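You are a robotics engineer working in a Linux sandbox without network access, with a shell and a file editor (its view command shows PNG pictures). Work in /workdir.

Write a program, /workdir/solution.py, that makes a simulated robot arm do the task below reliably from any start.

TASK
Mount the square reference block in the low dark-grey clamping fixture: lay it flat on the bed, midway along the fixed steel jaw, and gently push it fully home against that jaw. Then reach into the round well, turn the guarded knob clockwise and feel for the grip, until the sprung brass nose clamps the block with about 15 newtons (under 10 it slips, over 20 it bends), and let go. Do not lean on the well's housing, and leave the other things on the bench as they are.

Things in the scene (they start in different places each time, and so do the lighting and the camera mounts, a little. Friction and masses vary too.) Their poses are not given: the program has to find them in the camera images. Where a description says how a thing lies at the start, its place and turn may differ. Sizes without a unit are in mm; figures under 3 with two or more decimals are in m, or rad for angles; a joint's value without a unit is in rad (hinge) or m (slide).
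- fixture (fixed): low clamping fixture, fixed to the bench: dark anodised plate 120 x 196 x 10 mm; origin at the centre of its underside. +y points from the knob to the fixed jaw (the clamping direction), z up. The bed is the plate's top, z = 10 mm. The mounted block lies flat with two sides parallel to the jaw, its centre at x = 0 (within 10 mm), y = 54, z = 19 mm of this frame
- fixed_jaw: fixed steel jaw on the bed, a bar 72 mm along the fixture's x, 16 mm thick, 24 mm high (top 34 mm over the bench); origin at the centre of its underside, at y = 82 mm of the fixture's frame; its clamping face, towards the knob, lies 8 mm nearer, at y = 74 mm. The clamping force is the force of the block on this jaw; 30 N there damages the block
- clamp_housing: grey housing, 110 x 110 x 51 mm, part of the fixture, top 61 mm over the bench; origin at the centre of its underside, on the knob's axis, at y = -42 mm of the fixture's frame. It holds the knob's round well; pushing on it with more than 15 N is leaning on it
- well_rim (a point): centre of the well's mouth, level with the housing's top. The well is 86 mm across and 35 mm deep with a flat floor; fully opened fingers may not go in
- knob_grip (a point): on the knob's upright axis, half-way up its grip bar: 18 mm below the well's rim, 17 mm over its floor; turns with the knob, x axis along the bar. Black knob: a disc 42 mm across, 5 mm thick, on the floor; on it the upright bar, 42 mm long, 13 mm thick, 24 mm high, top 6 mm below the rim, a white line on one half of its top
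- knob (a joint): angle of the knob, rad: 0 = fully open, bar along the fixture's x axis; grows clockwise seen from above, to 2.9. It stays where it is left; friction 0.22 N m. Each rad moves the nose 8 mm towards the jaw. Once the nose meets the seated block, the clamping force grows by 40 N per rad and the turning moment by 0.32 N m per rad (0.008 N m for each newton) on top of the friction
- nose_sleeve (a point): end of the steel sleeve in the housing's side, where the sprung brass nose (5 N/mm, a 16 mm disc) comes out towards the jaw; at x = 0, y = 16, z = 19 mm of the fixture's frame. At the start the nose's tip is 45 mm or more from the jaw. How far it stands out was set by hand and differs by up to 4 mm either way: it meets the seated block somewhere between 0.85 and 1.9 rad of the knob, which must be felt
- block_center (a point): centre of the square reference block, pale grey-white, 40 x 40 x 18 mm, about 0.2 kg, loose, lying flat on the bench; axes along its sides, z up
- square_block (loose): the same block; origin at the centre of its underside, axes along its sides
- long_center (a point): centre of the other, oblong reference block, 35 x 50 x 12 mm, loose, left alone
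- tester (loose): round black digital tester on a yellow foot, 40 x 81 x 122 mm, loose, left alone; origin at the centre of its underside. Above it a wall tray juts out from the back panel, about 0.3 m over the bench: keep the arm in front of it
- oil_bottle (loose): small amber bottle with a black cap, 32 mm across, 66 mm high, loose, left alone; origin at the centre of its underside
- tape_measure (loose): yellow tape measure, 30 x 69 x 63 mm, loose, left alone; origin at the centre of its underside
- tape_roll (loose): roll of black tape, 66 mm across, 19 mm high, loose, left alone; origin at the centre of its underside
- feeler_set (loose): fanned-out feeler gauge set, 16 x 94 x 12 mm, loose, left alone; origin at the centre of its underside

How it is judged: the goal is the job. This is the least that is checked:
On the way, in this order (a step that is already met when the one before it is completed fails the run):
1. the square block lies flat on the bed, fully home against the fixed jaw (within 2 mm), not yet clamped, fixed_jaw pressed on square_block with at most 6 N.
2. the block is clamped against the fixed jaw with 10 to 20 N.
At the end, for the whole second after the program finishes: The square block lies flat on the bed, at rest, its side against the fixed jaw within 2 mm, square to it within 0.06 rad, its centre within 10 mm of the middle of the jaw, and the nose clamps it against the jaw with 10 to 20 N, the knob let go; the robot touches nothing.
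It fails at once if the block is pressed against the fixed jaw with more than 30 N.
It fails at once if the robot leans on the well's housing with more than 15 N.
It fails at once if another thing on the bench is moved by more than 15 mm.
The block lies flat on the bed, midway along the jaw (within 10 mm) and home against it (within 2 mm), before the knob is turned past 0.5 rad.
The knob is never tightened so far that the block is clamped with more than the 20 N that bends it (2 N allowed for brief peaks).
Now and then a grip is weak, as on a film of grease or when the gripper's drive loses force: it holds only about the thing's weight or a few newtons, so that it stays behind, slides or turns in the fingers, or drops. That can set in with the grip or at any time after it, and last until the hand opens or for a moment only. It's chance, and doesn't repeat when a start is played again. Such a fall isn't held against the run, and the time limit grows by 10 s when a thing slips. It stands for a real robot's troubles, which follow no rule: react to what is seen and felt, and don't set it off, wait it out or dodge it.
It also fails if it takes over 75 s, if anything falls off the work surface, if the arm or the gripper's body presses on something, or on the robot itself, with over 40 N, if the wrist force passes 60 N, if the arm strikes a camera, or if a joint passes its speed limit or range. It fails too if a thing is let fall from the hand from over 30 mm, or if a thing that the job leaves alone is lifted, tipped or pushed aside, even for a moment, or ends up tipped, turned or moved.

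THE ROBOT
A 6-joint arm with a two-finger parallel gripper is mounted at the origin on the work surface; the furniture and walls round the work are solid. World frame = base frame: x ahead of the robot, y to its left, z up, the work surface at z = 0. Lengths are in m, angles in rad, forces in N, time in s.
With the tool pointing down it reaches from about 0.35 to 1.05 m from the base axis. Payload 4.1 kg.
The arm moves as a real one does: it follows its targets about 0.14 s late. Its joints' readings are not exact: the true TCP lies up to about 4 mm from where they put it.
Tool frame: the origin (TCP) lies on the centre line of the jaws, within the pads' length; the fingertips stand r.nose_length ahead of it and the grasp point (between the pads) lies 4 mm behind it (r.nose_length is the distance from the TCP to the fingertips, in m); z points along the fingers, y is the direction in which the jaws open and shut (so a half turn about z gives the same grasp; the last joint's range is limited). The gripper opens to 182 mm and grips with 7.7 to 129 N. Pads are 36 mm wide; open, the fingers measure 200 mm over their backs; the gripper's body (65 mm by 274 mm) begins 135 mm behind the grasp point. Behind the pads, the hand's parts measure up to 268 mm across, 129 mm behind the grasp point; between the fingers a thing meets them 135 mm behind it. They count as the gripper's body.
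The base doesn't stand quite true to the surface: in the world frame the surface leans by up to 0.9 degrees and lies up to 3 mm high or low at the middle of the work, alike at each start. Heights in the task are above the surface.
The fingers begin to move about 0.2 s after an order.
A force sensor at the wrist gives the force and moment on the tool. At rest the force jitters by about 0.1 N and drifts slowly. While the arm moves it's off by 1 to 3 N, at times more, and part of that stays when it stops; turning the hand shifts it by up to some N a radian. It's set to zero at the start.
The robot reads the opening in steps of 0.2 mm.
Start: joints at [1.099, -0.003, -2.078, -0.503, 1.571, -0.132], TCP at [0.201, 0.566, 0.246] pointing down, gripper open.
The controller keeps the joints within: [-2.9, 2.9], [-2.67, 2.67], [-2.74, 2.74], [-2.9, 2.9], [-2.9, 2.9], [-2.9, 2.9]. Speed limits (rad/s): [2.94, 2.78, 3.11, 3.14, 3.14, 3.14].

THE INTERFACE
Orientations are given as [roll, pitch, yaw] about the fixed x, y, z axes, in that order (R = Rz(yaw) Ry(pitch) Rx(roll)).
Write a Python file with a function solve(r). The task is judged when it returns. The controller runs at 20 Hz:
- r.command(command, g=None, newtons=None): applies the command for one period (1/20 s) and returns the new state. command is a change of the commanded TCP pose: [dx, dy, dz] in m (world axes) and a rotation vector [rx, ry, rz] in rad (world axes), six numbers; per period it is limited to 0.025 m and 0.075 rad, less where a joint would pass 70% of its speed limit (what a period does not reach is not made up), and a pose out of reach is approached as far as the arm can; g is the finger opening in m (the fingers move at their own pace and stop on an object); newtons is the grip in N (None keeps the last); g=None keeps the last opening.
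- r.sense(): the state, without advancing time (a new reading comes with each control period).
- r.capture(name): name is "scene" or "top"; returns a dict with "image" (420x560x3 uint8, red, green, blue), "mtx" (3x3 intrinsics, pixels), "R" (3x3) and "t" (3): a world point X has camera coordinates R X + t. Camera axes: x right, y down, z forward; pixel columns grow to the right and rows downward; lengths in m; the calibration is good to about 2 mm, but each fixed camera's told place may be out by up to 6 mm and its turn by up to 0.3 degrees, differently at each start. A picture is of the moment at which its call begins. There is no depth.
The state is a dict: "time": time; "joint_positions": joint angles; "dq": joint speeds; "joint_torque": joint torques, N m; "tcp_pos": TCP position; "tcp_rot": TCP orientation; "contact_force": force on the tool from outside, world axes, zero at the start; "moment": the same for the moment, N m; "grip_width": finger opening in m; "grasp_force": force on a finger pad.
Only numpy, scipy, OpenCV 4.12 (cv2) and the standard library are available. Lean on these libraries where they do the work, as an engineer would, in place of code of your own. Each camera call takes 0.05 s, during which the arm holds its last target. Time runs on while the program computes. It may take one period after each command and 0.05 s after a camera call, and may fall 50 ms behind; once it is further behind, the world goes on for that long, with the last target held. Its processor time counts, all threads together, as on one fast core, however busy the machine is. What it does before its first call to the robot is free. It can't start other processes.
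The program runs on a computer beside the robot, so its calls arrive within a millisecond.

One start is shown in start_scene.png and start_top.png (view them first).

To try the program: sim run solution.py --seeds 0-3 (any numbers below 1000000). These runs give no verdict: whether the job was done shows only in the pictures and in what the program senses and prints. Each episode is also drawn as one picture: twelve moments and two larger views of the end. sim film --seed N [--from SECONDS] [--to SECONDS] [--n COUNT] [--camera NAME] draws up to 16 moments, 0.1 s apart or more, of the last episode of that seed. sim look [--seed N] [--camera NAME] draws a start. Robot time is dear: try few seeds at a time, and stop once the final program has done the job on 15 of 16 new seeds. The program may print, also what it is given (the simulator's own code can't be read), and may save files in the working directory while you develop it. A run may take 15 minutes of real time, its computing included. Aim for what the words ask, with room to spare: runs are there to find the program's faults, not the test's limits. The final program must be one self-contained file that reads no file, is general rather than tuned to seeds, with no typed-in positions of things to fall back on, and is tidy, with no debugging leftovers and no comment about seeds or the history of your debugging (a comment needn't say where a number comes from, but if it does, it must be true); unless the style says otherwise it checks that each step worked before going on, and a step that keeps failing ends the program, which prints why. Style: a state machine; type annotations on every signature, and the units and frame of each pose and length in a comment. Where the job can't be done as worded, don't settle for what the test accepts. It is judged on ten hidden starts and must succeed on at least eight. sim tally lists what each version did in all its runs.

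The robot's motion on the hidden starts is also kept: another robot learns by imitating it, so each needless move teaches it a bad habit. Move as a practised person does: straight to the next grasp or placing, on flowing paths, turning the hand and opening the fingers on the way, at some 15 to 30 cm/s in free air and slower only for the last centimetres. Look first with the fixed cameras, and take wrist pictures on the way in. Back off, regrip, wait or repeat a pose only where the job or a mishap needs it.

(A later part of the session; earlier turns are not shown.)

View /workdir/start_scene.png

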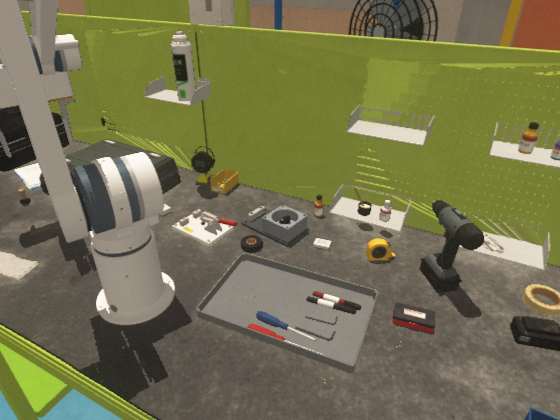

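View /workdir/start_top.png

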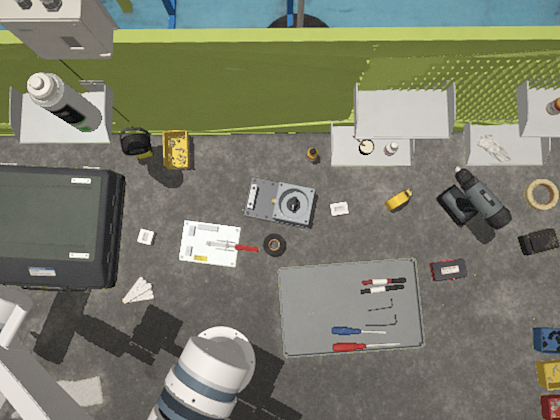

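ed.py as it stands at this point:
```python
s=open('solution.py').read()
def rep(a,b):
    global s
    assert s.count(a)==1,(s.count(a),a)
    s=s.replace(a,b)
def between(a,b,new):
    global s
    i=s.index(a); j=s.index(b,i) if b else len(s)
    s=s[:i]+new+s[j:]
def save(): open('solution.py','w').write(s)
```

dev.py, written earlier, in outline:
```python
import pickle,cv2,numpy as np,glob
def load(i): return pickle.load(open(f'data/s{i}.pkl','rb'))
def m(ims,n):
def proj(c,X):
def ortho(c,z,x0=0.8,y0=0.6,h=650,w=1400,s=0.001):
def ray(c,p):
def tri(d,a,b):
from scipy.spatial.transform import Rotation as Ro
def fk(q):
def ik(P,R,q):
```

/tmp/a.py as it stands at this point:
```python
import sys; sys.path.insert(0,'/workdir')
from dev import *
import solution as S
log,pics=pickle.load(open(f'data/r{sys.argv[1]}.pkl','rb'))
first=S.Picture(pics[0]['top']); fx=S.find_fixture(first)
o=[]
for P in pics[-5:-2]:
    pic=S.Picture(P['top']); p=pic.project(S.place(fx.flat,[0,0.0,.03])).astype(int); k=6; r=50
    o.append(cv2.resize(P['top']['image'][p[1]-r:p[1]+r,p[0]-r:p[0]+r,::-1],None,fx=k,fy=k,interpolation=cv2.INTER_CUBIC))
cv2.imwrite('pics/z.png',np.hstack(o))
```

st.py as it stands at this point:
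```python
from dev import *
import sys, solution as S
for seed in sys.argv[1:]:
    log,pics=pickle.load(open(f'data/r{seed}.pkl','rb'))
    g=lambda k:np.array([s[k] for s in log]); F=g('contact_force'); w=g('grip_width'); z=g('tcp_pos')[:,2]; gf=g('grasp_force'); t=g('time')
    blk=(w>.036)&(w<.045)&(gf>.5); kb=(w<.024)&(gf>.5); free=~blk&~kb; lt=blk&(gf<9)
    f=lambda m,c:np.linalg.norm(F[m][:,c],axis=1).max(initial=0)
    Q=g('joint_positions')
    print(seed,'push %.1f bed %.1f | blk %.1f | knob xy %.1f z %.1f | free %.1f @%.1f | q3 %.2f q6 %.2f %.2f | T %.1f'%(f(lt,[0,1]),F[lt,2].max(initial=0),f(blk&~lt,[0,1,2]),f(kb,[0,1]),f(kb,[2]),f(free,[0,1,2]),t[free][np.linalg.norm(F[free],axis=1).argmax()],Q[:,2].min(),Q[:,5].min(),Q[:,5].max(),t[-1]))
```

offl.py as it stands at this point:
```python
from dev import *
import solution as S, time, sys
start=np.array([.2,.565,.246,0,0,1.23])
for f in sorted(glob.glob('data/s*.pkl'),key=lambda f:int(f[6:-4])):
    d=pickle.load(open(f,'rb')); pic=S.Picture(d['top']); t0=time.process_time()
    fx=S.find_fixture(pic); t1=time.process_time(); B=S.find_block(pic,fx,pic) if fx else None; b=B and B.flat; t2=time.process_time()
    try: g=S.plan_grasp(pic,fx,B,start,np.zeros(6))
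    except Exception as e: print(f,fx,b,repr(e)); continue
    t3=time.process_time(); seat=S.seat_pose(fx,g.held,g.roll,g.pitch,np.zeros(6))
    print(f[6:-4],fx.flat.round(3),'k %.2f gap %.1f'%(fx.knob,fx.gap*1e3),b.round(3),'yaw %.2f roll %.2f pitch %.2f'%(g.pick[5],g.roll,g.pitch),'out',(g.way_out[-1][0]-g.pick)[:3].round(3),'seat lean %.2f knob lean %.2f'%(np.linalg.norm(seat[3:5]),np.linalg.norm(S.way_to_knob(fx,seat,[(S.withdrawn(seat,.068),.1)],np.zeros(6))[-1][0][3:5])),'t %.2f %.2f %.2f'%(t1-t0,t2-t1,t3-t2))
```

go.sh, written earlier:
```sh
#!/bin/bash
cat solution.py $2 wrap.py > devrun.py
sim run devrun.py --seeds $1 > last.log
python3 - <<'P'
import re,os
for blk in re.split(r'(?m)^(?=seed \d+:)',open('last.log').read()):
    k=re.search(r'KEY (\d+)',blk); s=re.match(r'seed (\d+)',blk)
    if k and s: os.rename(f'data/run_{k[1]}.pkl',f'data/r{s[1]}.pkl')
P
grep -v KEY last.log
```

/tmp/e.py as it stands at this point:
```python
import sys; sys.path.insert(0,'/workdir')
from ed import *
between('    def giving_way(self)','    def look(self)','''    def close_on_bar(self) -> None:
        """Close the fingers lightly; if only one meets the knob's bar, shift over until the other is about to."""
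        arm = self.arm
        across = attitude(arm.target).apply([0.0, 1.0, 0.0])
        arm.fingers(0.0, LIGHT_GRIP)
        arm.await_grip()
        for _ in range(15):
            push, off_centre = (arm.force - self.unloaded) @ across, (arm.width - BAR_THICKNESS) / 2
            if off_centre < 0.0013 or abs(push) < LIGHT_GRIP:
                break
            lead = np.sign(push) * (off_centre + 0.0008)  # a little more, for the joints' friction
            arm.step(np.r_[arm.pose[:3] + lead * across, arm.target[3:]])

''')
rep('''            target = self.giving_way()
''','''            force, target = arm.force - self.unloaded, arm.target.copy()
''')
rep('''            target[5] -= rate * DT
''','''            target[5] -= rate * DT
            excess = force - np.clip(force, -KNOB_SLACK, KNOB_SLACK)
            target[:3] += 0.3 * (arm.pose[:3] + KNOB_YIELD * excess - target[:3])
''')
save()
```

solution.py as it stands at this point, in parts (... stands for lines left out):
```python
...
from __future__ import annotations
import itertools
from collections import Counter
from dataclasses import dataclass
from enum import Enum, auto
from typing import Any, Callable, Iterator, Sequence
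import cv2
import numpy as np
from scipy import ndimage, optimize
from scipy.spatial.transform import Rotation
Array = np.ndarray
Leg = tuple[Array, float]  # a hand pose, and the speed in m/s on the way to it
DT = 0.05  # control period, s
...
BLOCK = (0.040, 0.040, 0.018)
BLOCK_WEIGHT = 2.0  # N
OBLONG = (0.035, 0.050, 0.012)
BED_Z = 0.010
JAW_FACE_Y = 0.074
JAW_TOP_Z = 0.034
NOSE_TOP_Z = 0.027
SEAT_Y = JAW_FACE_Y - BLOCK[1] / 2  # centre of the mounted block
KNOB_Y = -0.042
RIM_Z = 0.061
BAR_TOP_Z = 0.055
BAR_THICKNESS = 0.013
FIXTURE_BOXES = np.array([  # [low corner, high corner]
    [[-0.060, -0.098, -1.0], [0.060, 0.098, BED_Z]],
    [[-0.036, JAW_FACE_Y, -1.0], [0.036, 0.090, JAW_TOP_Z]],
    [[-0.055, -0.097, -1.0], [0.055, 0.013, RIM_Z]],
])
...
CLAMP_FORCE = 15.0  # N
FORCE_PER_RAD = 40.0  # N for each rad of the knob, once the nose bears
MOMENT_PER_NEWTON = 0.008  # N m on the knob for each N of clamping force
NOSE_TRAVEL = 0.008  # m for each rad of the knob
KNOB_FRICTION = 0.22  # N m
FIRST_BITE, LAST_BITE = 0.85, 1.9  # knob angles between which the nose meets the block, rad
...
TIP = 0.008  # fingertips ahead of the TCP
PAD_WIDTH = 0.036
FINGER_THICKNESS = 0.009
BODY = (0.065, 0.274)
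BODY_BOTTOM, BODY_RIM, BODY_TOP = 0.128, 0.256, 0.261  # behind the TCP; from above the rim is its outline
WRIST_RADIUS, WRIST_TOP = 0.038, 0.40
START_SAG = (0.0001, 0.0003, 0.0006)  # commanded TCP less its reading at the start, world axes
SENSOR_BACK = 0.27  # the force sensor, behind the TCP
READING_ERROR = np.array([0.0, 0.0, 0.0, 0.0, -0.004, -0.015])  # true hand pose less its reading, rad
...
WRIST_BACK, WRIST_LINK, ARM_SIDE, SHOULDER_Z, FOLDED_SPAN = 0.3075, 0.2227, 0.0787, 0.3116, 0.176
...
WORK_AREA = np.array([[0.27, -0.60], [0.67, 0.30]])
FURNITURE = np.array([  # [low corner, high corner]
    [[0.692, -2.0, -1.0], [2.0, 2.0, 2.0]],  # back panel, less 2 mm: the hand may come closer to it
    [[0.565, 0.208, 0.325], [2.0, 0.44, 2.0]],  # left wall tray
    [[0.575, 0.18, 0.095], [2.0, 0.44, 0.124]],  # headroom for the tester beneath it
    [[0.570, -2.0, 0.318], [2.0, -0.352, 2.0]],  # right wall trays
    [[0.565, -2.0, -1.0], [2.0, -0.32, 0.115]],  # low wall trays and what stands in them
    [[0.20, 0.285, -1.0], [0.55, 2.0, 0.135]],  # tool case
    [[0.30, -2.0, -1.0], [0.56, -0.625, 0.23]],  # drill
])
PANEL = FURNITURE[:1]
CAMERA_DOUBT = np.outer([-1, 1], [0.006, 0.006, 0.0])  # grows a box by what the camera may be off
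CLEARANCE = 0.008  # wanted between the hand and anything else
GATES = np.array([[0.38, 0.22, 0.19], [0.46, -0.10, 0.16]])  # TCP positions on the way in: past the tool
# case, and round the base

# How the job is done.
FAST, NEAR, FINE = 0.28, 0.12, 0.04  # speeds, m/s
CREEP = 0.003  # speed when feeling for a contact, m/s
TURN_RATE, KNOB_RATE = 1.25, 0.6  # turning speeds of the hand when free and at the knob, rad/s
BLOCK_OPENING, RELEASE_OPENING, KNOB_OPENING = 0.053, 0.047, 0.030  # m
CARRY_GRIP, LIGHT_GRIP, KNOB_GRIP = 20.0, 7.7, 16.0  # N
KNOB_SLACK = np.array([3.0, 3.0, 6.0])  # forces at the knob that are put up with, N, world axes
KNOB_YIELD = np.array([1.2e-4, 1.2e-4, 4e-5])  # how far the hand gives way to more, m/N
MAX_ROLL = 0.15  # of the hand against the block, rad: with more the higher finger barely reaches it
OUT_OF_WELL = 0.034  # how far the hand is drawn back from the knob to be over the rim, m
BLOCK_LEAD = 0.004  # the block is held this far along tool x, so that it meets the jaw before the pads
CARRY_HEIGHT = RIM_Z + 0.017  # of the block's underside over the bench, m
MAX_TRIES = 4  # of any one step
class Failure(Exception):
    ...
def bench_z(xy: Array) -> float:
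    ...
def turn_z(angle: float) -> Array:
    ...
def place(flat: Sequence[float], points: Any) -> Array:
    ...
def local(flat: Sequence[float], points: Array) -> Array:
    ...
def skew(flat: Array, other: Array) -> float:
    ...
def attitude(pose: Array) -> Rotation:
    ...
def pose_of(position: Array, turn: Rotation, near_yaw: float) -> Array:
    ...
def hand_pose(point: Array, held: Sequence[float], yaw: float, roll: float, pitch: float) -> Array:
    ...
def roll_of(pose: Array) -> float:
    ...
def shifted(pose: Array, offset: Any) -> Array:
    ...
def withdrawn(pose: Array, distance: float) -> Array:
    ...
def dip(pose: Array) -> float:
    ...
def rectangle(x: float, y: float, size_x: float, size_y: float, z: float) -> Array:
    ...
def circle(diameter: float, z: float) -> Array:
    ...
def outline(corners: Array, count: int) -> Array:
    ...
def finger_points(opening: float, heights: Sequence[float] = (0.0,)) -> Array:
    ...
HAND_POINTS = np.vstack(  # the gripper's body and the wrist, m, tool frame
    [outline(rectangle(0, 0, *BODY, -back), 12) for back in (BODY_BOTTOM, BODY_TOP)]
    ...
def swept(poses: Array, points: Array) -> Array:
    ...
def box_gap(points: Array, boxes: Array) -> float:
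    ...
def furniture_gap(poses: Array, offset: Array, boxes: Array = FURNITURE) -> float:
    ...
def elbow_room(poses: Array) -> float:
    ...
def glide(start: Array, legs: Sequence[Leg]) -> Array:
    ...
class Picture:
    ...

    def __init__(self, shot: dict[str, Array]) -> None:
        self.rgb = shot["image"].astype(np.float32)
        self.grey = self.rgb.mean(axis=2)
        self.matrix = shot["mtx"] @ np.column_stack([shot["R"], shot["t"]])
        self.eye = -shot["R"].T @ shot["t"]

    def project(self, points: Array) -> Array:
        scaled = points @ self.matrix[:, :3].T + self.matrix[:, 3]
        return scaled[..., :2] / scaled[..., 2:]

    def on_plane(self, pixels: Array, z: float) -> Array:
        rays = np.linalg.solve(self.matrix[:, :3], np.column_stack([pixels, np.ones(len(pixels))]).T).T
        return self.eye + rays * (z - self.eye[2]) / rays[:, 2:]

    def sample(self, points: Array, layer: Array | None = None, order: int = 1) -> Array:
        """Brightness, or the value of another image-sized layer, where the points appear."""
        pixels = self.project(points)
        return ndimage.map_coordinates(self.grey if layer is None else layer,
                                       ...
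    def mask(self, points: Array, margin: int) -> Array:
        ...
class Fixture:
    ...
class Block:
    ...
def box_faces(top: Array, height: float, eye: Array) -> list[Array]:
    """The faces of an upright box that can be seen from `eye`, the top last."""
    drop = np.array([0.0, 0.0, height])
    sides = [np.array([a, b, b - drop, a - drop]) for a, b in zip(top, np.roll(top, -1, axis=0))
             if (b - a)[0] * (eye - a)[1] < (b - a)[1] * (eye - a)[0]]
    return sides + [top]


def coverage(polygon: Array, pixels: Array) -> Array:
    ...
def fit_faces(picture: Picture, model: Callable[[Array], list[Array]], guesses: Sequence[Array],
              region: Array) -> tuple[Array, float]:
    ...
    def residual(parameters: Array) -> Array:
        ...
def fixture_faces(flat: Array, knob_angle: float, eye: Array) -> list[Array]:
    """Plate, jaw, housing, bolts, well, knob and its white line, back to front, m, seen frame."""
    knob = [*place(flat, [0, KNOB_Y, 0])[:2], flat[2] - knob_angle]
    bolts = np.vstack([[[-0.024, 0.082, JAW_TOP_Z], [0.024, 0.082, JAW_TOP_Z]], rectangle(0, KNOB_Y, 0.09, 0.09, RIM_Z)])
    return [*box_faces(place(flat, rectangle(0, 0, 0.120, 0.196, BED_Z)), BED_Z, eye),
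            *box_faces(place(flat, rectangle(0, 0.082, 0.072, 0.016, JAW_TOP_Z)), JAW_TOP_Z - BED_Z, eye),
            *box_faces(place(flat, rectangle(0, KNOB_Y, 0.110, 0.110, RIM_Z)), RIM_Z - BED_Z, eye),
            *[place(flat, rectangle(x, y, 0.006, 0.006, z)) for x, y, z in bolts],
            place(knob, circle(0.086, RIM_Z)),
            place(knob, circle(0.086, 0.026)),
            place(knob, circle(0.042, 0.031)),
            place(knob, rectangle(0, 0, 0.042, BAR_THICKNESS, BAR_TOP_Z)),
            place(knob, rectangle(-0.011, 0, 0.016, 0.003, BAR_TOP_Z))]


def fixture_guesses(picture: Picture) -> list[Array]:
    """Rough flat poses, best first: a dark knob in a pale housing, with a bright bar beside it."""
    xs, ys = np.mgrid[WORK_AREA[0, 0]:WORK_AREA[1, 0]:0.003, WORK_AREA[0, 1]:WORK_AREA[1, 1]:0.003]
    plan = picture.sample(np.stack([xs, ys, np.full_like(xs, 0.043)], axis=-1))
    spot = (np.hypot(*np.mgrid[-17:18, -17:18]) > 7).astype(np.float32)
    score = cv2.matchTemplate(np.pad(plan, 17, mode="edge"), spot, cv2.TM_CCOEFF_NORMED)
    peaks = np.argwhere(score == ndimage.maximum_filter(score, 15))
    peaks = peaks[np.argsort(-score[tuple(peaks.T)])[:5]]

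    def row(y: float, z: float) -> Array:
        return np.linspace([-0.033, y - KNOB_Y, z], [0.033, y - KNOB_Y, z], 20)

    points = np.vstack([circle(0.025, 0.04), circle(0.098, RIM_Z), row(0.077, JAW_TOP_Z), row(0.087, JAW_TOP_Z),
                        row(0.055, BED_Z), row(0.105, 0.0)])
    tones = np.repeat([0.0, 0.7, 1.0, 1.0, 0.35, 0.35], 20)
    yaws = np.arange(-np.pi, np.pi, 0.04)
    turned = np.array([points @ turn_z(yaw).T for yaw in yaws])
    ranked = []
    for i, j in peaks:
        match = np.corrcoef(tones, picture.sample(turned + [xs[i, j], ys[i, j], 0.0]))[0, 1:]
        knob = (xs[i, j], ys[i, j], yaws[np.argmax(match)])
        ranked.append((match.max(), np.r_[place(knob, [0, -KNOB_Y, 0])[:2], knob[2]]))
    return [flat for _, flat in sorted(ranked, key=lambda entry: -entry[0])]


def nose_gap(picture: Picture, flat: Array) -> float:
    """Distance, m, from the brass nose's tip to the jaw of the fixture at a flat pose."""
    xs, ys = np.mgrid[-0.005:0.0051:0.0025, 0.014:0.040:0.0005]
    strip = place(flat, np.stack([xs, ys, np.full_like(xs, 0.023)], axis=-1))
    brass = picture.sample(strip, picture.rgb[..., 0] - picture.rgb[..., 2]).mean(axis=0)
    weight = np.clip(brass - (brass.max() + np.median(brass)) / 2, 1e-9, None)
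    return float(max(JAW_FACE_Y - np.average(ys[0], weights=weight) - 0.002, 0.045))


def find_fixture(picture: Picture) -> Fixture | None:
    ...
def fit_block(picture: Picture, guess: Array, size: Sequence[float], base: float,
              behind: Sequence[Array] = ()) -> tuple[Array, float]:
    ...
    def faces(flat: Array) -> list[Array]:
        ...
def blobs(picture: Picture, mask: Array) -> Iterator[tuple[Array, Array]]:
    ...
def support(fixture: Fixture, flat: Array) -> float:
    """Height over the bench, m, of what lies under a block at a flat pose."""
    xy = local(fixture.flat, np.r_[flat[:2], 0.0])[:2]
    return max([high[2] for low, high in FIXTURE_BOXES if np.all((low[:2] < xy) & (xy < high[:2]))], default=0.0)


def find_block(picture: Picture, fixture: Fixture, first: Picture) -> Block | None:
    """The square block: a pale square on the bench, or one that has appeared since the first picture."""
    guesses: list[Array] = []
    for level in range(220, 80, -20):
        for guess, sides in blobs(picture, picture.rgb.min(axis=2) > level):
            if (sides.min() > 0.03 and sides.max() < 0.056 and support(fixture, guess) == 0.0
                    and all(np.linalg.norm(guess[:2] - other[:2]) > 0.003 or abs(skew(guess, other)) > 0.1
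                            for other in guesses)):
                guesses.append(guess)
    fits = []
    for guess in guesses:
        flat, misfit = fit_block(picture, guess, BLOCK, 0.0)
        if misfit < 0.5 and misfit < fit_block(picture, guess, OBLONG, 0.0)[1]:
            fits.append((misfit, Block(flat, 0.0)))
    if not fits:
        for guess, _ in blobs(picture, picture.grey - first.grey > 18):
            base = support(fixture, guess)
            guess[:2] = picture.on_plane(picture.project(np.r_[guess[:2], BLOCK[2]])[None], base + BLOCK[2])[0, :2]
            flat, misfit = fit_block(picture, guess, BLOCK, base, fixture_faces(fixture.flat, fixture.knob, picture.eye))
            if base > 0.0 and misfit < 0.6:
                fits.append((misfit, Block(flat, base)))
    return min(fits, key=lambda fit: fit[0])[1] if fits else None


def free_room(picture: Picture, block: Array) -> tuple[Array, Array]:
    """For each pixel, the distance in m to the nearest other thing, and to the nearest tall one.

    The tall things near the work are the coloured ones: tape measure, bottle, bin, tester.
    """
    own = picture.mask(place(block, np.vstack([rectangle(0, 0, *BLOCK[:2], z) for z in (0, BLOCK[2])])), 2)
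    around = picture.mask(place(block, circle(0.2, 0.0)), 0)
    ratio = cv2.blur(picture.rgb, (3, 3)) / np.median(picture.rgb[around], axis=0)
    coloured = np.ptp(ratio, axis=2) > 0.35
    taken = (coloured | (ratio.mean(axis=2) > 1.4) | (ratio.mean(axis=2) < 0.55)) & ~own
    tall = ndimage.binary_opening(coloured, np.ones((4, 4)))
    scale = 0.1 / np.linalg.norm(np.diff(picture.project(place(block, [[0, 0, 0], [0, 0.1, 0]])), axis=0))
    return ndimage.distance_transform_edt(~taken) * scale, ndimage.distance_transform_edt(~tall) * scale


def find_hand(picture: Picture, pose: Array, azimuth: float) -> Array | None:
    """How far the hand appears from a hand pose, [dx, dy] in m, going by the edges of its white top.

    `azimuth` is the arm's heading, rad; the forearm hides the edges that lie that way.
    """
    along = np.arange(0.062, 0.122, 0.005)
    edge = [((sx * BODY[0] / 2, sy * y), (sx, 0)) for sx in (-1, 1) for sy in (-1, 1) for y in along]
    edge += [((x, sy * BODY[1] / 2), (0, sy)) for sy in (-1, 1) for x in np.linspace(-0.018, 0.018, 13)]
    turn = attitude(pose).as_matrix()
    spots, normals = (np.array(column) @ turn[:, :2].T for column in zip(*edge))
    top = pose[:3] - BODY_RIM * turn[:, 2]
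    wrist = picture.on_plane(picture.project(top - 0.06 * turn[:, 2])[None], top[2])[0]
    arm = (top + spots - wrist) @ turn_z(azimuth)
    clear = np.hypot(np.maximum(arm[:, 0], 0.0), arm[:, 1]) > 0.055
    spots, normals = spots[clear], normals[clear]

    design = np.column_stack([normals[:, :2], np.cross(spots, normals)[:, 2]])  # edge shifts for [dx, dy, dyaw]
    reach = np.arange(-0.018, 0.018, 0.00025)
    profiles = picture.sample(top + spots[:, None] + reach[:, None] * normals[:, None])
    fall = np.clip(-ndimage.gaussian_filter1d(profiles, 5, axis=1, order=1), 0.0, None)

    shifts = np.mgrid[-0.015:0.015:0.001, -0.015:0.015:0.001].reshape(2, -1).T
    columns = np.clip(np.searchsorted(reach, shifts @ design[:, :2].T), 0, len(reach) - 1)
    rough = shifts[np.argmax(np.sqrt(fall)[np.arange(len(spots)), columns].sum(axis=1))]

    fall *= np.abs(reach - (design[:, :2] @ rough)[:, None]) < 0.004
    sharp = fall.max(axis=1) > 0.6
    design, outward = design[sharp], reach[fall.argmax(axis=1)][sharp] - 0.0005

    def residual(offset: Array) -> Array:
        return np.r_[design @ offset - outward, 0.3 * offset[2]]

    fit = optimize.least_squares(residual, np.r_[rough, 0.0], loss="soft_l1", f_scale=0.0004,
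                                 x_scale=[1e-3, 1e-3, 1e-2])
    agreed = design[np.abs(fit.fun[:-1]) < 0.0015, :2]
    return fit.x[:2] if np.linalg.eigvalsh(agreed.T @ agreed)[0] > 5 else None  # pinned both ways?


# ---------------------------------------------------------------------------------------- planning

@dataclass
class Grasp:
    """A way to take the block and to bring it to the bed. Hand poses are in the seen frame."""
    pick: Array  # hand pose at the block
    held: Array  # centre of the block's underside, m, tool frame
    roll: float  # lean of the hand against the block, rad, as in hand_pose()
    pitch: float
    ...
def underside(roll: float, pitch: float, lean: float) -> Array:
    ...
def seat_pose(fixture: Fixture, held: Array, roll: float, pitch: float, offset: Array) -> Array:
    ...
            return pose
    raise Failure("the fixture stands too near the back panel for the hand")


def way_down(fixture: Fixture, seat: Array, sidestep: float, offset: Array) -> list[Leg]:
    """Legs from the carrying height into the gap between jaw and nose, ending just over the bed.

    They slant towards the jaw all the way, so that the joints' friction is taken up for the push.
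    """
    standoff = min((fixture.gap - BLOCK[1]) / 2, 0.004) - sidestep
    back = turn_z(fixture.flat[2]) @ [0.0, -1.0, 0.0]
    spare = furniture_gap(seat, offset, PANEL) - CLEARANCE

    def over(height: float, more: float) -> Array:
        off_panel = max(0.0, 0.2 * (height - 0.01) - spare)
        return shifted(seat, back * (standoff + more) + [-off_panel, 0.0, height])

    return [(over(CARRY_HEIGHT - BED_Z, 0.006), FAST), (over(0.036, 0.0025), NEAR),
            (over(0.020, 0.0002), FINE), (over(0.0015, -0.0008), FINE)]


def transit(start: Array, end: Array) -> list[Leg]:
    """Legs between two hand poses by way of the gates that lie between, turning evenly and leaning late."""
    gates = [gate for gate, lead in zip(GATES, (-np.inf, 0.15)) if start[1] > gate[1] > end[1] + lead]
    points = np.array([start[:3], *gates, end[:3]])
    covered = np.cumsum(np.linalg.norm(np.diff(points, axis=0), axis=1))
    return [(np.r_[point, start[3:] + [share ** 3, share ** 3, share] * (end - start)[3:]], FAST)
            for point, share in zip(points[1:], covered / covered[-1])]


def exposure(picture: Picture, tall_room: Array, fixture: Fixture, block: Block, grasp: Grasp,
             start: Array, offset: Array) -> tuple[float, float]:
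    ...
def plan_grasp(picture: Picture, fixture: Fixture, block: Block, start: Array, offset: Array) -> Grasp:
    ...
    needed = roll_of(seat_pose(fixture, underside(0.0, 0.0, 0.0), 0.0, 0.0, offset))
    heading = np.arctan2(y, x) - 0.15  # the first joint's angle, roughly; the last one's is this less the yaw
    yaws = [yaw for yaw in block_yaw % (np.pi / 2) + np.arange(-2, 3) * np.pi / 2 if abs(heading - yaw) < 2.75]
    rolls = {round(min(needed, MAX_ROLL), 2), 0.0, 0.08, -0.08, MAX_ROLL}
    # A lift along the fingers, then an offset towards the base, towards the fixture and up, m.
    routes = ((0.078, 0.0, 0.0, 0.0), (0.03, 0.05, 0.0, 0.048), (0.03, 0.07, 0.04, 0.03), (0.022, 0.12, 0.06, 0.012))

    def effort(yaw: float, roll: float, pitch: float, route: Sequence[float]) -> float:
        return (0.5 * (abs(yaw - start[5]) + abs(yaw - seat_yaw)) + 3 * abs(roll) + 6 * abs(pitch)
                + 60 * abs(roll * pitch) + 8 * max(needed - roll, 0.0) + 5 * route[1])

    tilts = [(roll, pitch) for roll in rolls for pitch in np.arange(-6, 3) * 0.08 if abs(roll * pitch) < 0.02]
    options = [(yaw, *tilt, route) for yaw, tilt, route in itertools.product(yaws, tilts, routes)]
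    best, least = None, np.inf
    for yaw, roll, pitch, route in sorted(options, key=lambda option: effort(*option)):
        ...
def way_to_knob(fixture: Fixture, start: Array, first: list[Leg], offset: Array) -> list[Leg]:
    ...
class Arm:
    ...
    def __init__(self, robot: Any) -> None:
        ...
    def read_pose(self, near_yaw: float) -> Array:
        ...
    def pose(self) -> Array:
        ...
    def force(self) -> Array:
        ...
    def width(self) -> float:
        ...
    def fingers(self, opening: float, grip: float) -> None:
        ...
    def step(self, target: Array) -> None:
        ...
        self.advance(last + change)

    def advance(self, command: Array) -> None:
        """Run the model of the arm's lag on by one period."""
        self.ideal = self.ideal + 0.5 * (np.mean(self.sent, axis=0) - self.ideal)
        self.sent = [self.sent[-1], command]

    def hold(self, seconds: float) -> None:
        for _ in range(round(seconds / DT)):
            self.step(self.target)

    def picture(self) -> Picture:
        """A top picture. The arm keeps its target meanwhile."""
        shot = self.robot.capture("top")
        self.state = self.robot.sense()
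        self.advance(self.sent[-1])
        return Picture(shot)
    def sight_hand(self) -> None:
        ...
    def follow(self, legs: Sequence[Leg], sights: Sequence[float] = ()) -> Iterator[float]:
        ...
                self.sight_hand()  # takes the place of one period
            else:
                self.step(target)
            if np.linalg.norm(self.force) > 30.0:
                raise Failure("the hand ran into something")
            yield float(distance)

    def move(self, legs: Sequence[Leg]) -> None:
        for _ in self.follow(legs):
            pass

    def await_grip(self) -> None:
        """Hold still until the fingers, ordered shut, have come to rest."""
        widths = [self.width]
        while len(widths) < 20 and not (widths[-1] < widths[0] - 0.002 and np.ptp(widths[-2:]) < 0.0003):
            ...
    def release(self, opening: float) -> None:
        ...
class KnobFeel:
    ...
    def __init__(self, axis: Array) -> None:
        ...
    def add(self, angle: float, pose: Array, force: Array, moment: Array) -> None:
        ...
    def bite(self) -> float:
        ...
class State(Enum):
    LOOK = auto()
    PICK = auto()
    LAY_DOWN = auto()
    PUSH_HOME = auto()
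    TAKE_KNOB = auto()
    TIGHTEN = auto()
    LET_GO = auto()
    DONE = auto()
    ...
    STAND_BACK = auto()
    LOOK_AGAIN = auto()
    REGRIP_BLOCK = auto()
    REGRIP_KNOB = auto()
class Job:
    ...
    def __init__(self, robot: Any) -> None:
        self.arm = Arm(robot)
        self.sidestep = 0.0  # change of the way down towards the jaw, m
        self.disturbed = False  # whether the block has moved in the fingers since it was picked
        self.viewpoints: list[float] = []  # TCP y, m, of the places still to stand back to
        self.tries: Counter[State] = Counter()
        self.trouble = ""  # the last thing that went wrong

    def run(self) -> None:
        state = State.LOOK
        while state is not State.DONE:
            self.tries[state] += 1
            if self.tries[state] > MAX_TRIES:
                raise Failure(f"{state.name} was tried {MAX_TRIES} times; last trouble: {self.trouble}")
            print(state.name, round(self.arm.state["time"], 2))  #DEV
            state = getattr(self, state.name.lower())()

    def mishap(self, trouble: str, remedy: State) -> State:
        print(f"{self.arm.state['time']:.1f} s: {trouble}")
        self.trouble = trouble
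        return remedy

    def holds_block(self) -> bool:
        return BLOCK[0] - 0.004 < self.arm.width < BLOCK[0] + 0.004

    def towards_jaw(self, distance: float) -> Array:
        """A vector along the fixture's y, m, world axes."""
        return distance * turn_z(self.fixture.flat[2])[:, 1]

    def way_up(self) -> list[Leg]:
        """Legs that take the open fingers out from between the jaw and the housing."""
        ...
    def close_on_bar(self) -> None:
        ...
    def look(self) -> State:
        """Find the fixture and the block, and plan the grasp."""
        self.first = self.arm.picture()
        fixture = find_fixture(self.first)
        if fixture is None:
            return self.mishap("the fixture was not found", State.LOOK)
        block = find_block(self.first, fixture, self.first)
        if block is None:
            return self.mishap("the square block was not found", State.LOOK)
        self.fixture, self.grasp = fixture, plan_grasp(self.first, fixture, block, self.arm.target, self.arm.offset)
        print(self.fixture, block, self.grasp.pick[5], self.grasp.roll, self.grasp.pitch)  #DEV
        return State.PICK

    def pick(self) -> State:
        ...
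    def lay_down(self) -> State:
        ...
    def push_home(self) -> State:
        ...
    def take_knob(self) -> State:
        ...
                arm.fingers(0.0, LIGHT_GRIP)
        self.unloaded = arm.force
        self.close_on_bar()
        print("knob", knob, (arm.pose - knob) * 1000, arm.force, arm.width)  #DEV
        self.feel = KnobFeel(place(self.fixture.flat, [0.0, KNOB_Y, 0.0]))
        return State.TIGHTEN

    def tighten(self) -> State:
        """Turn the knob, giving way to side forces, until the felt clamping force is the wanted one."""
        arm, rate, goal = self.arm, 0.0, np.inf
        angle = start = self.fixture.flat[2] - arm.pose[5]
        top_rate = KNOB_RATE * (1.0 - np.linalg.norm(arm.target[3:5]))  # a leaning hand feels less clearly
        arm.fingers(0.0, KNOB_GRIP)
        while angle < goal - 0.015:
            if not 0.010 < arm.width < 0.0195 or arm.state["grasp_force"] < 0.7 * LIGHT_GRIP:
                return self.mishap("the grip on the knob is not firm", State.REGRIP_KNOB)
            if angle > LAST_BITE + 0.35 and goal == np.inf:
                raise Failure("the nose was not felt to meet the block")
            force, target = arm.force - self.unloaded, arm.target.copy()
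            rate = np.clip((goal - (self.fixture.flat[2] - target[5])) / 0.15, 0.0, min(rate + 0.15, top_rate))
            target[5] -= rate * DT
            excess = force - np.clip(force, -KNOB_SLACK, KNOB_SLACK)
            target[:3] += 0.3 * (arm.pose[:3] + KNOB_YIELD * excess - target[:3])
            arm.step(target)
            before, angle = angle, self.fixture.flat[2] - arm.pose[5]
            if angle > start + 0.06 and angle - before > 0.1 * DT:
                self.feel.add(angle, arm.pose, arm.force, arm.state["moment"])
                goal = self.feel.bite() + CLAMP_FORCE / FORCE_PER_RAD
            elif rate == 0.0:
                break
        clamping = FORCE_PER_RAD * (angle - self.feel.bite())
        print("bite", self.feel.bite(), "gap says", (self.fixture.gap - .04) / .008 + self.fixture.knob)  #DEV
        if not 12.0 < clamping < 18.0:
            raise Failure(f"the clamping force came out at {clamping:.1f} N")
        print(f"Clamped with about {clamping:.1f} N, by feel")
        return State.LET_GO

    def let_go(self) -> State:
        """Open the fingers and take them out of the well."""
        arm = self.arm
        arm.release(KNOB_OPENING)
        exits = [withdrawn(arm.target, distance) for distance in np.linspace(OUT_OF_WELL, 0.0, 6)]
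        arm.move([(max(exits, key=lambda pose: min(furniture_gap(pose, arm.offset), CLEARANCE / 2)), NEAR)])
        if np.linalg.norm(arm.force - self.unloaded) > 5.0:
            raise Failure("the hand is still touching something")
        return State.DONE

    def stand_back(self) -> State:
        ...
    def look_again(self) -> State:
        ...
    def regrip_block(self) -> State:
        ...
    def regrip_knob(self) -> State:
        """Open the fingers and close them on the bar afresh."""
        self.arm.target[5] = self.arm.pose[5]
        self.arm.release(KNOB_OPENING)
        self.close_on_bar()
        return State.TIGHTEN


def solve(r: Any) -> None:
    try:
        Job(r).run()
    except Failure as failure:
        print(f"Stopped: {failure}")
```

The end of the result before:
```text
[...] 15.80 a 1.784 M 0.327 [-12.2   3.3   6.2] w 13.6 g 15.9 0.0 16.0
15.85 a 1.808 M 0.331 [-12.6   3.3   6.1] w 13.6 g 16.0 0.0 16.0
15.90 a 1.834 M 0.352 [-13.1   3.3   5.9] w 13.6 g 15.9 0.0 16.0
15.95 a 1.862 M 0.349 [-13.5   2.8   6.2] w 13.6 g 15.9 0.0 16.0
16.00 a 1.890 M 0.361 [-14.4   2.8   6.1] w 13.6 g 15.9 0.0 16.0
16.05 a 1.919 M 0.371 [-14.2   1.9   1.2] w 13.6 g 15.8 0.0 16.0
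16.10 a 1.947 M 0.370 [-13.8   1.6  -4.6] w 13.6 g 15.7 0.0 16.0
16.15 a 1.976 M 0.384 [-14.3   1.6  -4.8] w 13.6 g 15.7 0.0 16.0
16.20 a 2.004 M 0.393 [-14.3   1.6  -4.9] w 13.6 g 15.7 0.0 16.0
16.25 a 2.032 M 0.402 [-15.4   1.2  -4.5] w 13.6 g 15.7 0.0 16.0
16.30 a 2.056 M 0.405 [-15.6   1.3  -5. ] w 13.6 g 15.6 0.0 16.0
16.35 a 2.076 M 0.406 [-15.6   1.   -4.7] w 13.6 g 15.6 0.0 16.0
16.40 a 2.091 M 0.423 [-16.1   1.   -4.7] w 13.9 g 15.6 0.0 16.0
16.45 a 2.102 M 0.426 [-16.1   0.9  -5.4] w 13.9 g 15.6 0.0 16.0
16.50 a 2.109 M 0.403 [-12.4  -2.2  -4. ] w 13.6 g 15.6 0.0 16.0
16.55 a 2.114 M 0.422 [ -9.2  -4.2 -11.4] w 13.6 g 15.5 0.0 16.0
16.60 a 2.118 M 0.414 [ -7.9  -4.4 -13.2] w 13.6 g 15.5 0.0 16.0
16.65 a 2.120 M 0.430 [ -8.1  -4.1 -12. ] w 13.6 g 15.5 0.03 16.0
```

```bash
cd /workdir && export OMP_NUM_THREADS=1 OPENBLAS_NUM_THREADS=1 && cat > /tmp/e.py <<'E'
import sys; sys.path.insert(0,'/workdir')
from ed import *
between('    def tighten(self)','    def let_go(self)','''    def tighten(self) -> State:
        """Turn the knob, giving way to side forces, until the felt clamping force is the wanted one."""
        arm, feel, rate = self.arm, self.feel, 0.0
        angle = start = self.fixture.flat[2] - arm.pose[5]
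        goal = feel.bite() + CLAMP_FORCE / FORCE_PER_RAD
        top_rate = KNOB_RATE * (1.0 - np.linalg.norm(arm.target[3:5]))  # a leaning hand feels less clearly
        arm.fingers(0.0, KNOB_GRIP)
        while angle < goal - 0.015:
            if angle > LAST_BITE + 0.35 and goal == np.inf:
                raise Failure("the nose was not felt to meet the block")
            force, target = arm.force - self.unloaded, arm.target.copy()
            rate = np.clip((goal - (self.fixture.flat[2] - target[5])) / 0.15, 0.0, min(rate + 0.15, top_rate))
            target[5] -= rate * DT
            excess = force - np.clip(force, -KNOB_SLACK, KNOB_SLACK)
            target[:3] += 0.3 * (arm.pose[:3] + KNOB_YIELD * excess - target[:3])
            arm.step(target)
            before, angle = angle, self.fixture.flat[2] - arm.pose[5]
            under_way = angle > start + 0.06
            if under_way and not self.holds_bar():
                del feel.samples[-2:]  # the grip may have been failing already
                return self.mishap("the grip on the knob is not firm", State.REGRIP_KNOB)
            if under_way and angle - before > 0.1 * DT:
                feel.add(angle, arm.pose, arm.force, arm.state["moment"])
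                goal = feel.bite() + CLAMP_FORCE / FORCE_PER_RAD
            elif rate == 0.0:
                break
        clamping = FORCE_PER_RAD * (angle - feel.bite())
        print("bite", self.feel.bite(), "gap says", (self.fixture.gap - .04) / .008 + self.fixture.knob)  #DEV
        if not 12.0 < clamping < 18.0:
            raise Failure(f"the clamping force came out at {clamping:.1f} N")
        print(f"Clamped with about {clamping:.1f} N, by feel")
        return State.LET_GO

''')
rep('''    def towards_jaw(self''','''    def holds_bar(self) -> bool:
        """Whether the fingers squeeze the knob's bar, and it has not prised them open."""
        slack = 0.003 + BAR_THICKNESS * np.linalg.norm(self.arm.target[3:5])  # a leaning hand grips it aslant, m
        return abs(self.arm.width - BAR_THICKNESS) < slack and self.arm.state["grasp_force"] > 0.7 * KNOB_GRIP

    def towards_jaw(self''')
save()
E
python3 /tmp/e.py; cat > /tmp/a.py <<'E'
import sys; sys.path.insert(0,'/workdir')
from dev import *
import solution as S
for f in sorted(glob.glob('data/r[0-9]*.pkl')):
    log,pics=pickle.load(open(f,'rb'))
    L=[s for s in log if s['n']==16. and s['g']==0.0 and s['grip_width']<.025][6:]
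    if len(L)<10 or 'target' not in L[0] or len(L[0]['target'])!=6: continue
    lean=np.linalg.norm(L[0]['target'][3:5])
    print(f,'lean %.2f wmax %.1f allowed %.1f gmin %.1f'%(lean,1e3*max(s['grip_width'] for s in L),16+13*lean,min(s['grasp_force'] for s in L)))
E
python3 /tmp/a.py
```

```text
data/r0.pkl lean 0.00 wmax 12.9 allowed 16.1 gmin 15.9
data/r1.pkl lean 0.13 wmax 14.1 allowed 17.6 gmin 15.6
data/r10.pkl lean 0.00 wmax 12.9 allowed 16.1 gmin 16.0
data/r103.pkl lean 0.02 wmax 13.2 allowed 16.2 gmin 16.0
data/r107.pkl lean 0.10 wmax 13.9 allowed 17.2 gmin 15.8
data/r11.pkl lean 0.00 wmax 14.8 allowed 16.1 gmin 16.0
data/r112.pkl lean 0.10 wmax 14.1 allowed 17.2 gmin 15.6
data/r113.pkl lean 0.00 wmax 12.9 allowed 16.1 gmin 16.0
data/r115.pkl lean 0.30 wmax 15.9 allowed 19.8 gmin 15.0
data/r12.pkl lean 0.18 wmax 14.8 allowed 18.3 gmin 15.5
data/r120.pkl lean 0.21 wmax 15.0 allowed 18.7 gmin 15.5
data/r121.pkl lean 0.32 wmax 16.2 allowed 20.1 gmin 14.8
data/r13.pkl lean 0.00 wmax 12.9 allowed 16.1 gmin 15.9
data/r133.pkl lean 0.33 wmax 16.2 allowed 20.2 gmin 14.8
data/r139.pkl lean 0.00 wmax 12.9 allowed 16.1 gmin 16.0
data/r14.pkl lean 0.05 wmax 13.9 allowed 16.6 gmin 15.5
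data/r15.pkl lean 0.14 wmax 14.1 allowed 17.8 gmin 15.3
data/r2.pkl lean 0.00 wmax 12.9 allowed 16.1 gmin 16.0
data/r23.pkl lean 0.00 wmax 12.9 allowed 16.1 gmin 16.0
data/r24.pkl lean 0.25 wmax 15.2 allowed 19.2 gmin 14.6
data/r25.pkl lean 0.00 wmax 12.9 allowed 16.1 gmin 16.0
data/r26.pkl lean 0.00 wmax 13.2 allowed 16.1 gmin 16.0
data/r27.pkl lean 0.00 wmax 12.9 allowed 16.1 gmin 16.0
data/r28.pkl lean 0.00 wmax 12.9 allowed 16.1 gmin 16.0
data/r29.pkl lean 0.00 wmax 12.9 allowed 16.1 gmin 16.0
data/r30.pkl lean 0.01 wmax 12.9 allowed 16.1 gmin 16.0
data/r4.pkl lean 0.00 wmax 12.9 allowed 16.0 gmin 16.0
data/r5.pkl lean 0.00 wmax 12.9 allowed 16.1 gmin 16.0
data/r8.pkl lean 0.19 wmax 14.8 allowed 18.4 gmin 15.4
data/r9.pkl lean 0.00 wmax 12.9 allowed 16.1 gmin 16.0
```

```bash
cd /workdir && export OMP_NUM_THREADS=1 OPENBLAS_NUM_THREADS=1 && cat > /tmp/e.py <<'E'
import sys; sys.path.insert(0,'/workdir')
from ed import *
rep('slack = 0.003 + BAR','slack = 0.0025 + BAR')
rep('off_centre < 0.0013','off_centre < 0.0011')
rep('''        if not 12.0 < clamping < 18.0:
''','''        if not 11.0 < clamping < 19.0:
            self.let_go()
''')
save()
E
python3 /tmp/e.py; ./go.sh 11,13,14,8 t5.py | grep -v -e drawn -e printed -e sight -e pick.err -e '^....[A-Z_]*.[0-9.]*$' ; python3 st.py 11 13 14 8
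```

```text
seed 11: ran (24.09 s, 0.49 s of it while the program computed)
  peaks (forces smoothed over 0.04 s; joint_speed as a share of its limit): {'wrist_N': 44.93, 'joint_speed': 0.46}
    Fixture(flat=array([ 0.484 , -0.0691, -0.2768]), knob=0.049351515908936605, gap=0.05292419658099872) Block(flat=array([0.3919, 0.1886, 2.6763]), base=0.0) 2.6763206430892037 0.0 0.0
    4.2 s: the block slipped out of the fingers
    again Block(flat=array([0.3849, 0.1811, 1.013 ]), base=0.0) -0.16365486868443688 0.15964972730258692 -0.28095819390826193
    bed at [-0.7963 -3.1133  0.1988 -0.4597  0.0177  0.4684] [-0.1741 -0.0437  0.3164] 0.039963
    jaw at 1.930544138172245 [-0.6504 -3.2217 -1.4714] 0.039963
    knob [ 0.4725 -0.1095  0.0486 -0.     -0.     -0.3262] [ 0.3277  0.2386  0.3617  2.7086 -2.3069 -2.1535] [ 3.0592 13.2108  3.507 ] 0.013167
    EMUL weak 1.3720188582559476 1.6648760885337766
    19.5 s: the grip on the knob is not firm
    bite 1.7750000000000008 gap says 1.6648760885337766
    Clamped with about 14.4 N, by feel
seed 13: ran (18.49 s, 0.29 s of it while the program computed)
  peaks (forces smoothed over 0.04 s; joint_speed as a share of its limit): {'wrist_N': 33.95, 'joint_speed': 0.36}
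    Fixture(flat=array([ 0.5017, -0.0333, -0.1435]), knob=0.09546656312570123, gap=0.047597990840254636) Block(flat=array([ 0.5326, -0.2043,  1.4515]), base=0.0) 1.4515385358776935 0.0 0.0
    bed at [-0.3002 -1.9635  0.1652  1.8121 -0.2     1.1233] [-0.5391 -0.0734  0.2834] 0.039963
    jaw at -0.2715569937816609 [ 1.3385 -4.623   3.4527] 0.039963
    knob [ 0.4957 -0.0748  0.0487 -0.     -0.     -0.239 ] [ 0.1712 -0.5046  0.4342 -0.1865 -1.3465 -1.6615] [ 0.6729  1.8982 -0.7769] 0.013167
    EMUL weak 0.7527102280691167 1.0452154181575306
    14.1 s: the grip on the knob is not firm
    bite 1.0900000000000003 gap says 1.0452154181575306
    Clamped with about 14.4 N, by feel
seed 14: ran (18.53 s, 0.33 s of it while the program computed)
  peaks (forces smoothed over 0.04 s; joint_speed as a share of its limit): {'wrist_N': 17.93, 'joint_speed': 0.49}
    Fixture(flat=array([ 0.4769, -0.2075,  0.2251]), knob=0.09547910095453671, gap=0.05049253409872159) Block(flat=array([0.5286, 0.0561, 2.5663]), base=0.0) 0.995467701101898 0.0 0.0
    bed at [ 0.9665 -3.0443  0.6467 -0.2155 -0.0027  0.6352] [-0.92    0.2407  4.4952] 0.039963
    jaw at -0.5559143714713124 [ 0.2829 -4.6994 -1.5287] 0.039963
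    knob [ 0.4862 -0.2484  0.0478 -0.     -0.04    0.1296] [-0.0624  0.1175  0.2454  2.2473 -3.1392 -2.0049] [-1.7517  3.8409  8.181 ] 0.014322
    EMUL weak 1.6246205002615213 1.4070458632947358
    14.9 s: the grip on the knob is not firm
    bite 1.4850000000000008 gap says 1.4070458632947358
    Clamped with about 14.6 N, by feel
seed 8: ran (17.65 s, 0.35 s of it while the program computed)
  peaks (forces smoothed over 0.04 s; joint_speed as a share of its limit): {'wrist_N': 20.4, 'joint_speed': 0.38}
    Fixture(flat=array([ 0.5626, -0.1002,  0.1763]), knob=0.07638157596652739, gap=0.04811050257327047) Block(flat=array([0.4742, 0.1818, 1.184 ]), base=0.0) 1.1840378437905743 0.08 0.0
    bed at [-0.4312 -2.6915  0.1783  1.2217  1.5025  0.0642] [-0.333   0.2621  0.2588] 0.040425
    jaw at -0.809072854657806 [-0.3405 -6.2713  5.4866] 0.040425
    knob [ 0.5697 -0.1415  0.0481 -0.     -0.19    0.0999] [ 0.0731 -0.2399  0.2106  4.1588 -2.4593 -2.736 ] [-12.0054  14.9982   2.5775] 0.013167
    EMUL weak 1.1058641510155853 1.0901943976253363
    13.7 s: the grip on the knob is not firm
    bite 1.0850000000000004 gap says 1.0901943976253363
    Clamped with about 14.5 N, by feel
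11 push 6.1 bed 8.3 | blk 4.8 | knob xy 33.9 z 33.8 | free 3.1 @4.8 | q3 -2.67 q6 -2.43 2.04 | T 22.7
13 push 4.8 bed 10.8 | blk 4.3 | knob xy 32.7 z 14.7 | free 3.2 @0.6 | q3 -2.54 q6 -1.98 1.28 | T 17.1
14 push 4.6 bed 12.8 | blk 4.4 | knob xy 19.5 z 14.6 | free 3.8 @0.7 | q3 -2.52 q6 -2.32 0.99 | T 17.1
8 push 6.3 bed 5.5 | blk 4.5 | knob xy 21.1 z 11.3 | free 3.3 @0.7 | q3 -2.55 q6 -2.02 0.86 | T 16.2
```

```bash
cd /workdir && export OMP_NUM_THREADS=1 OPENBLAS_NUM_THREADS=1 && cat > /tmp/e.py <<'E'
import sys; sys.path.insert(0,'/workdir')
from ed import *
between('GATES = np.array(','\n# How the job is done','''CASE_GATE = np.array([0.38, 0.22, 0.19])  # TCP position on the way in that clears the tool case
BASE_GATE = np.array([0.46, -0.10, 0.16])  # and one that keeps the arm from folding up near its base
''')
rep('''    gates = [gate for gate, lead in zip(GATES, (-np.inf, 0.15)) if start[1] > gate[1] > end[1] + lead]
''','''    gates = [CASE_GATE] if start[1] > CASE_GATE[1] else []
    if start[1] > BASE_GATE[1] > end[1] + 0.15:
        gates.append(BASE_GATE)
''')
rep('''    def project(self, points: Array) -> Array:
''','''    def project(self, points: Array) -> Array:
        """The pixels at which points appear."""
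''')
rep('''    def on_plane(self, pixels: Array, z: float) -> Array:
''','''    def on_plane(self, pixels: Array, z: float) -> Array:
        """The points at height z that appear at some pixels."""
''')
rep('''"""The faces of an upright box that can be seen from `eye`, the top last."""''','''"""The faces of an upright box that can be seen from `eye`, the top last; m, seen frame."""''')
rep('''    bolts = np.vstack([[[-0.024, 0.082, JAW_TOP_Z], [0.024, 0.082, JAW_TOP_Z]], rectangle(0, KNOB_Y, 0.09, 0.09, RIM_Z)])
''','''    bolts = [[-0.024, 0.082, JAW_TOP_Z], [0.024, 0.082, JAW_TOP_Z], *rectangle(0, KNOB_Y, 0.09, 0.09, RIM_Z)]
''')
rep('''"""Rough flat poses, best first: a dark''','''"""Rough flat poses, seen frame, best first: a dark''')
rep('''    def row(y: float, z: float) -> Array:
''','''    def row(y: float, z: float) -> Array:
        """Points across the fixture at (y, z) of its frame, m, measured from the knob's axis."""
''')
rep('''jaw of the fixture at a flat pose."""''','''jaw of the fixture at a flat pose, seen frame."""''')
rep('''under a block at a flat pose."""''','''under a block at a flat pose, seen frame."""''')
rep('''            flat, misfit = fit_block(picture, guess, BLOCK, base, fixture_faces(fixture.flat, fixture.knob, picture.eye))
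''','''            behind = fixture_faces(fixture.flat, fixture.knob, picture.eye)
            flat, misfit = fit_block(picture, guess, BLOCK, base, behind)
''')
rep('''    The tall things near the work are the coloured ones: tape measure, bottle, bin, tester.
''','''    `block` is the block's flat pose, seen frame. The tall things near the work are the coloured ones:
    tape measure, bottle, bin, tester.
''')
rep('''"""How far the hand appears from a hand pose, [dx, dy] in m, going by the edges of its white top.''','''"""How far the hand appears from a seen-frame hand pose, [dx, dy] in m, going by its white top's edges.''')
rep('''# ---------------------------------------------------------------------------------------- planning
''','''# ---------------------------------------------------------------------------------------- planning
# Hand poses are in the seen frame here; `offset` is a seen-frame hand pose less the world-frame one.
''')
rep('''    def over(height: float, more: float) -> Array:
''','''    def over(height: float, more: float) -> Array:
        """The hand pose `height` m above the seat and `more` m farther from the jaw than the standoff."""
''')
rep('''    They slant towards the jaw all the way, so that the joints' friction is taken up for the push.
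''','''    They slant towards the jaw all the way, so that the joints' friction is taken up for the push.
    `sidestep` moves them towards the jaw, m.
''')
rep('''    def effort(yaw: float, roll: float, pitch: float, route: Sequence[float]) -> float:
''','''    def effort(yaw: float, roll: float, pitch: float, route: Sequence[float]) -> float:
        """A cost for the turning and leaning, rad, and the detour, m, that an option takes."""
''')
rep('''    def hold(self, seconds: float) -> None:
        for _ in range(round(seconds / DT)):
            self.step(self.target)

''','')
rep('''    def move(self, legs: Sequence[Leg]) -> None:
''','''    def move(self, legs: Sequence[Leg]) -> None:
        """Glide to the end of some legs."""
''')
rep('''        """Run the model of the arm's lag on by one period."""''','''        """Run the model of the arm's lag on by one period; `command` is a hand pose, world frame."""''')
rep('''    def run(self) -> None:
''','''    def run(self) -> None:
        """Go from state to state until the job is done or a step has failed too often."""
''')
rep('''    def mishap(self, trouble: str, remedy: State) -> State:
''','''    def mishap(self, trouble: str, remedy: State) -> State:
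        """Report what went wrong, and return the state that deals with it."""
''')
rep('''    def holds_block(self) -> bool:
''','''    def holds_block(self) -> bool:
        """Whether the fingers stand at the block's width."""
''')
rep('''        self.fixture, self.grasp = fixture, plan_grasp(self.first, fixture, block, self.arm.target, self.arm.offset)
''','''        self.fixture = fixture
        self.grasp = plan_grasp(self.first, fixture, block, self.arm.target, self.arm.offset)
''')
rep('''def solve(r: Any) -> None:
''','''def solve(r: Any) -> None:
    """Do the job with the robot `r`, or print why it was given up."""
''')
save()
E
python3 /tmp/e.py; cp solution.py solution_dev.py; grep -v '#DEV' solution_dev.py > solution.py; sed -i 's/^cat solution.py/cat solution_dev.py/' go.sh; sed -i "s/solution.py/solution_dev.py/g" ed.py
awk 'length>120{print FILENAME": "FNR": "length}' solution.py; python3 -m pyflakes solution.py 2>&1 | head; python3 - <<'E'
import ast,re
s=open('/workdir/solution.py').read(); t=ast.parse(s)
for n in ast.walk(t):
    if isinstance(n,ast.FunctionDef):
        if n.returns is None or any(a.annotation is None and a.arg!='self' for a in n.args.args): print('unannotated',n.name)
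        if len(re.findall(r'\b'+n.name+r'\b',s))<2: print('unused?',n.name)
for k in set(re.findall(r'\b[A-Z][A-Z_]{2,}\b',s)):
    if len(re.findall(r'\b'+k+r'\b',s))<2: print('const',k)
E
grep -n -i -e seed -e debug -e 'print(' solution.py; python3 offl.py > o4.log; grep -c . o4.log; grep Fail o4.log; diff <(sed 's/ t .*//' o3.log) <(sed 's/ t .*//' o4.log)
```

```text
unused? lay_down
unused? push_home
unused? take_knob
unused? tighten
unused? stand_back
unused? look_again
unused? regrip_block
unused? regrip_knob
const MORPH_OPEN
const TM_CCOEFF_NORMED
const CC_STAT_AREA
871:        print(f"{self.arm.state['time']:.1f} s: {trouble}")
959:            print(f"{arm.state['time']:.1f} s: the block has slid or turned in the fingers; pressing it flat")
1039:        print(f"Clamped with about {clamping:.1f} N, by feel")
1111:        print(f"Stopped: {failure}")
64
```

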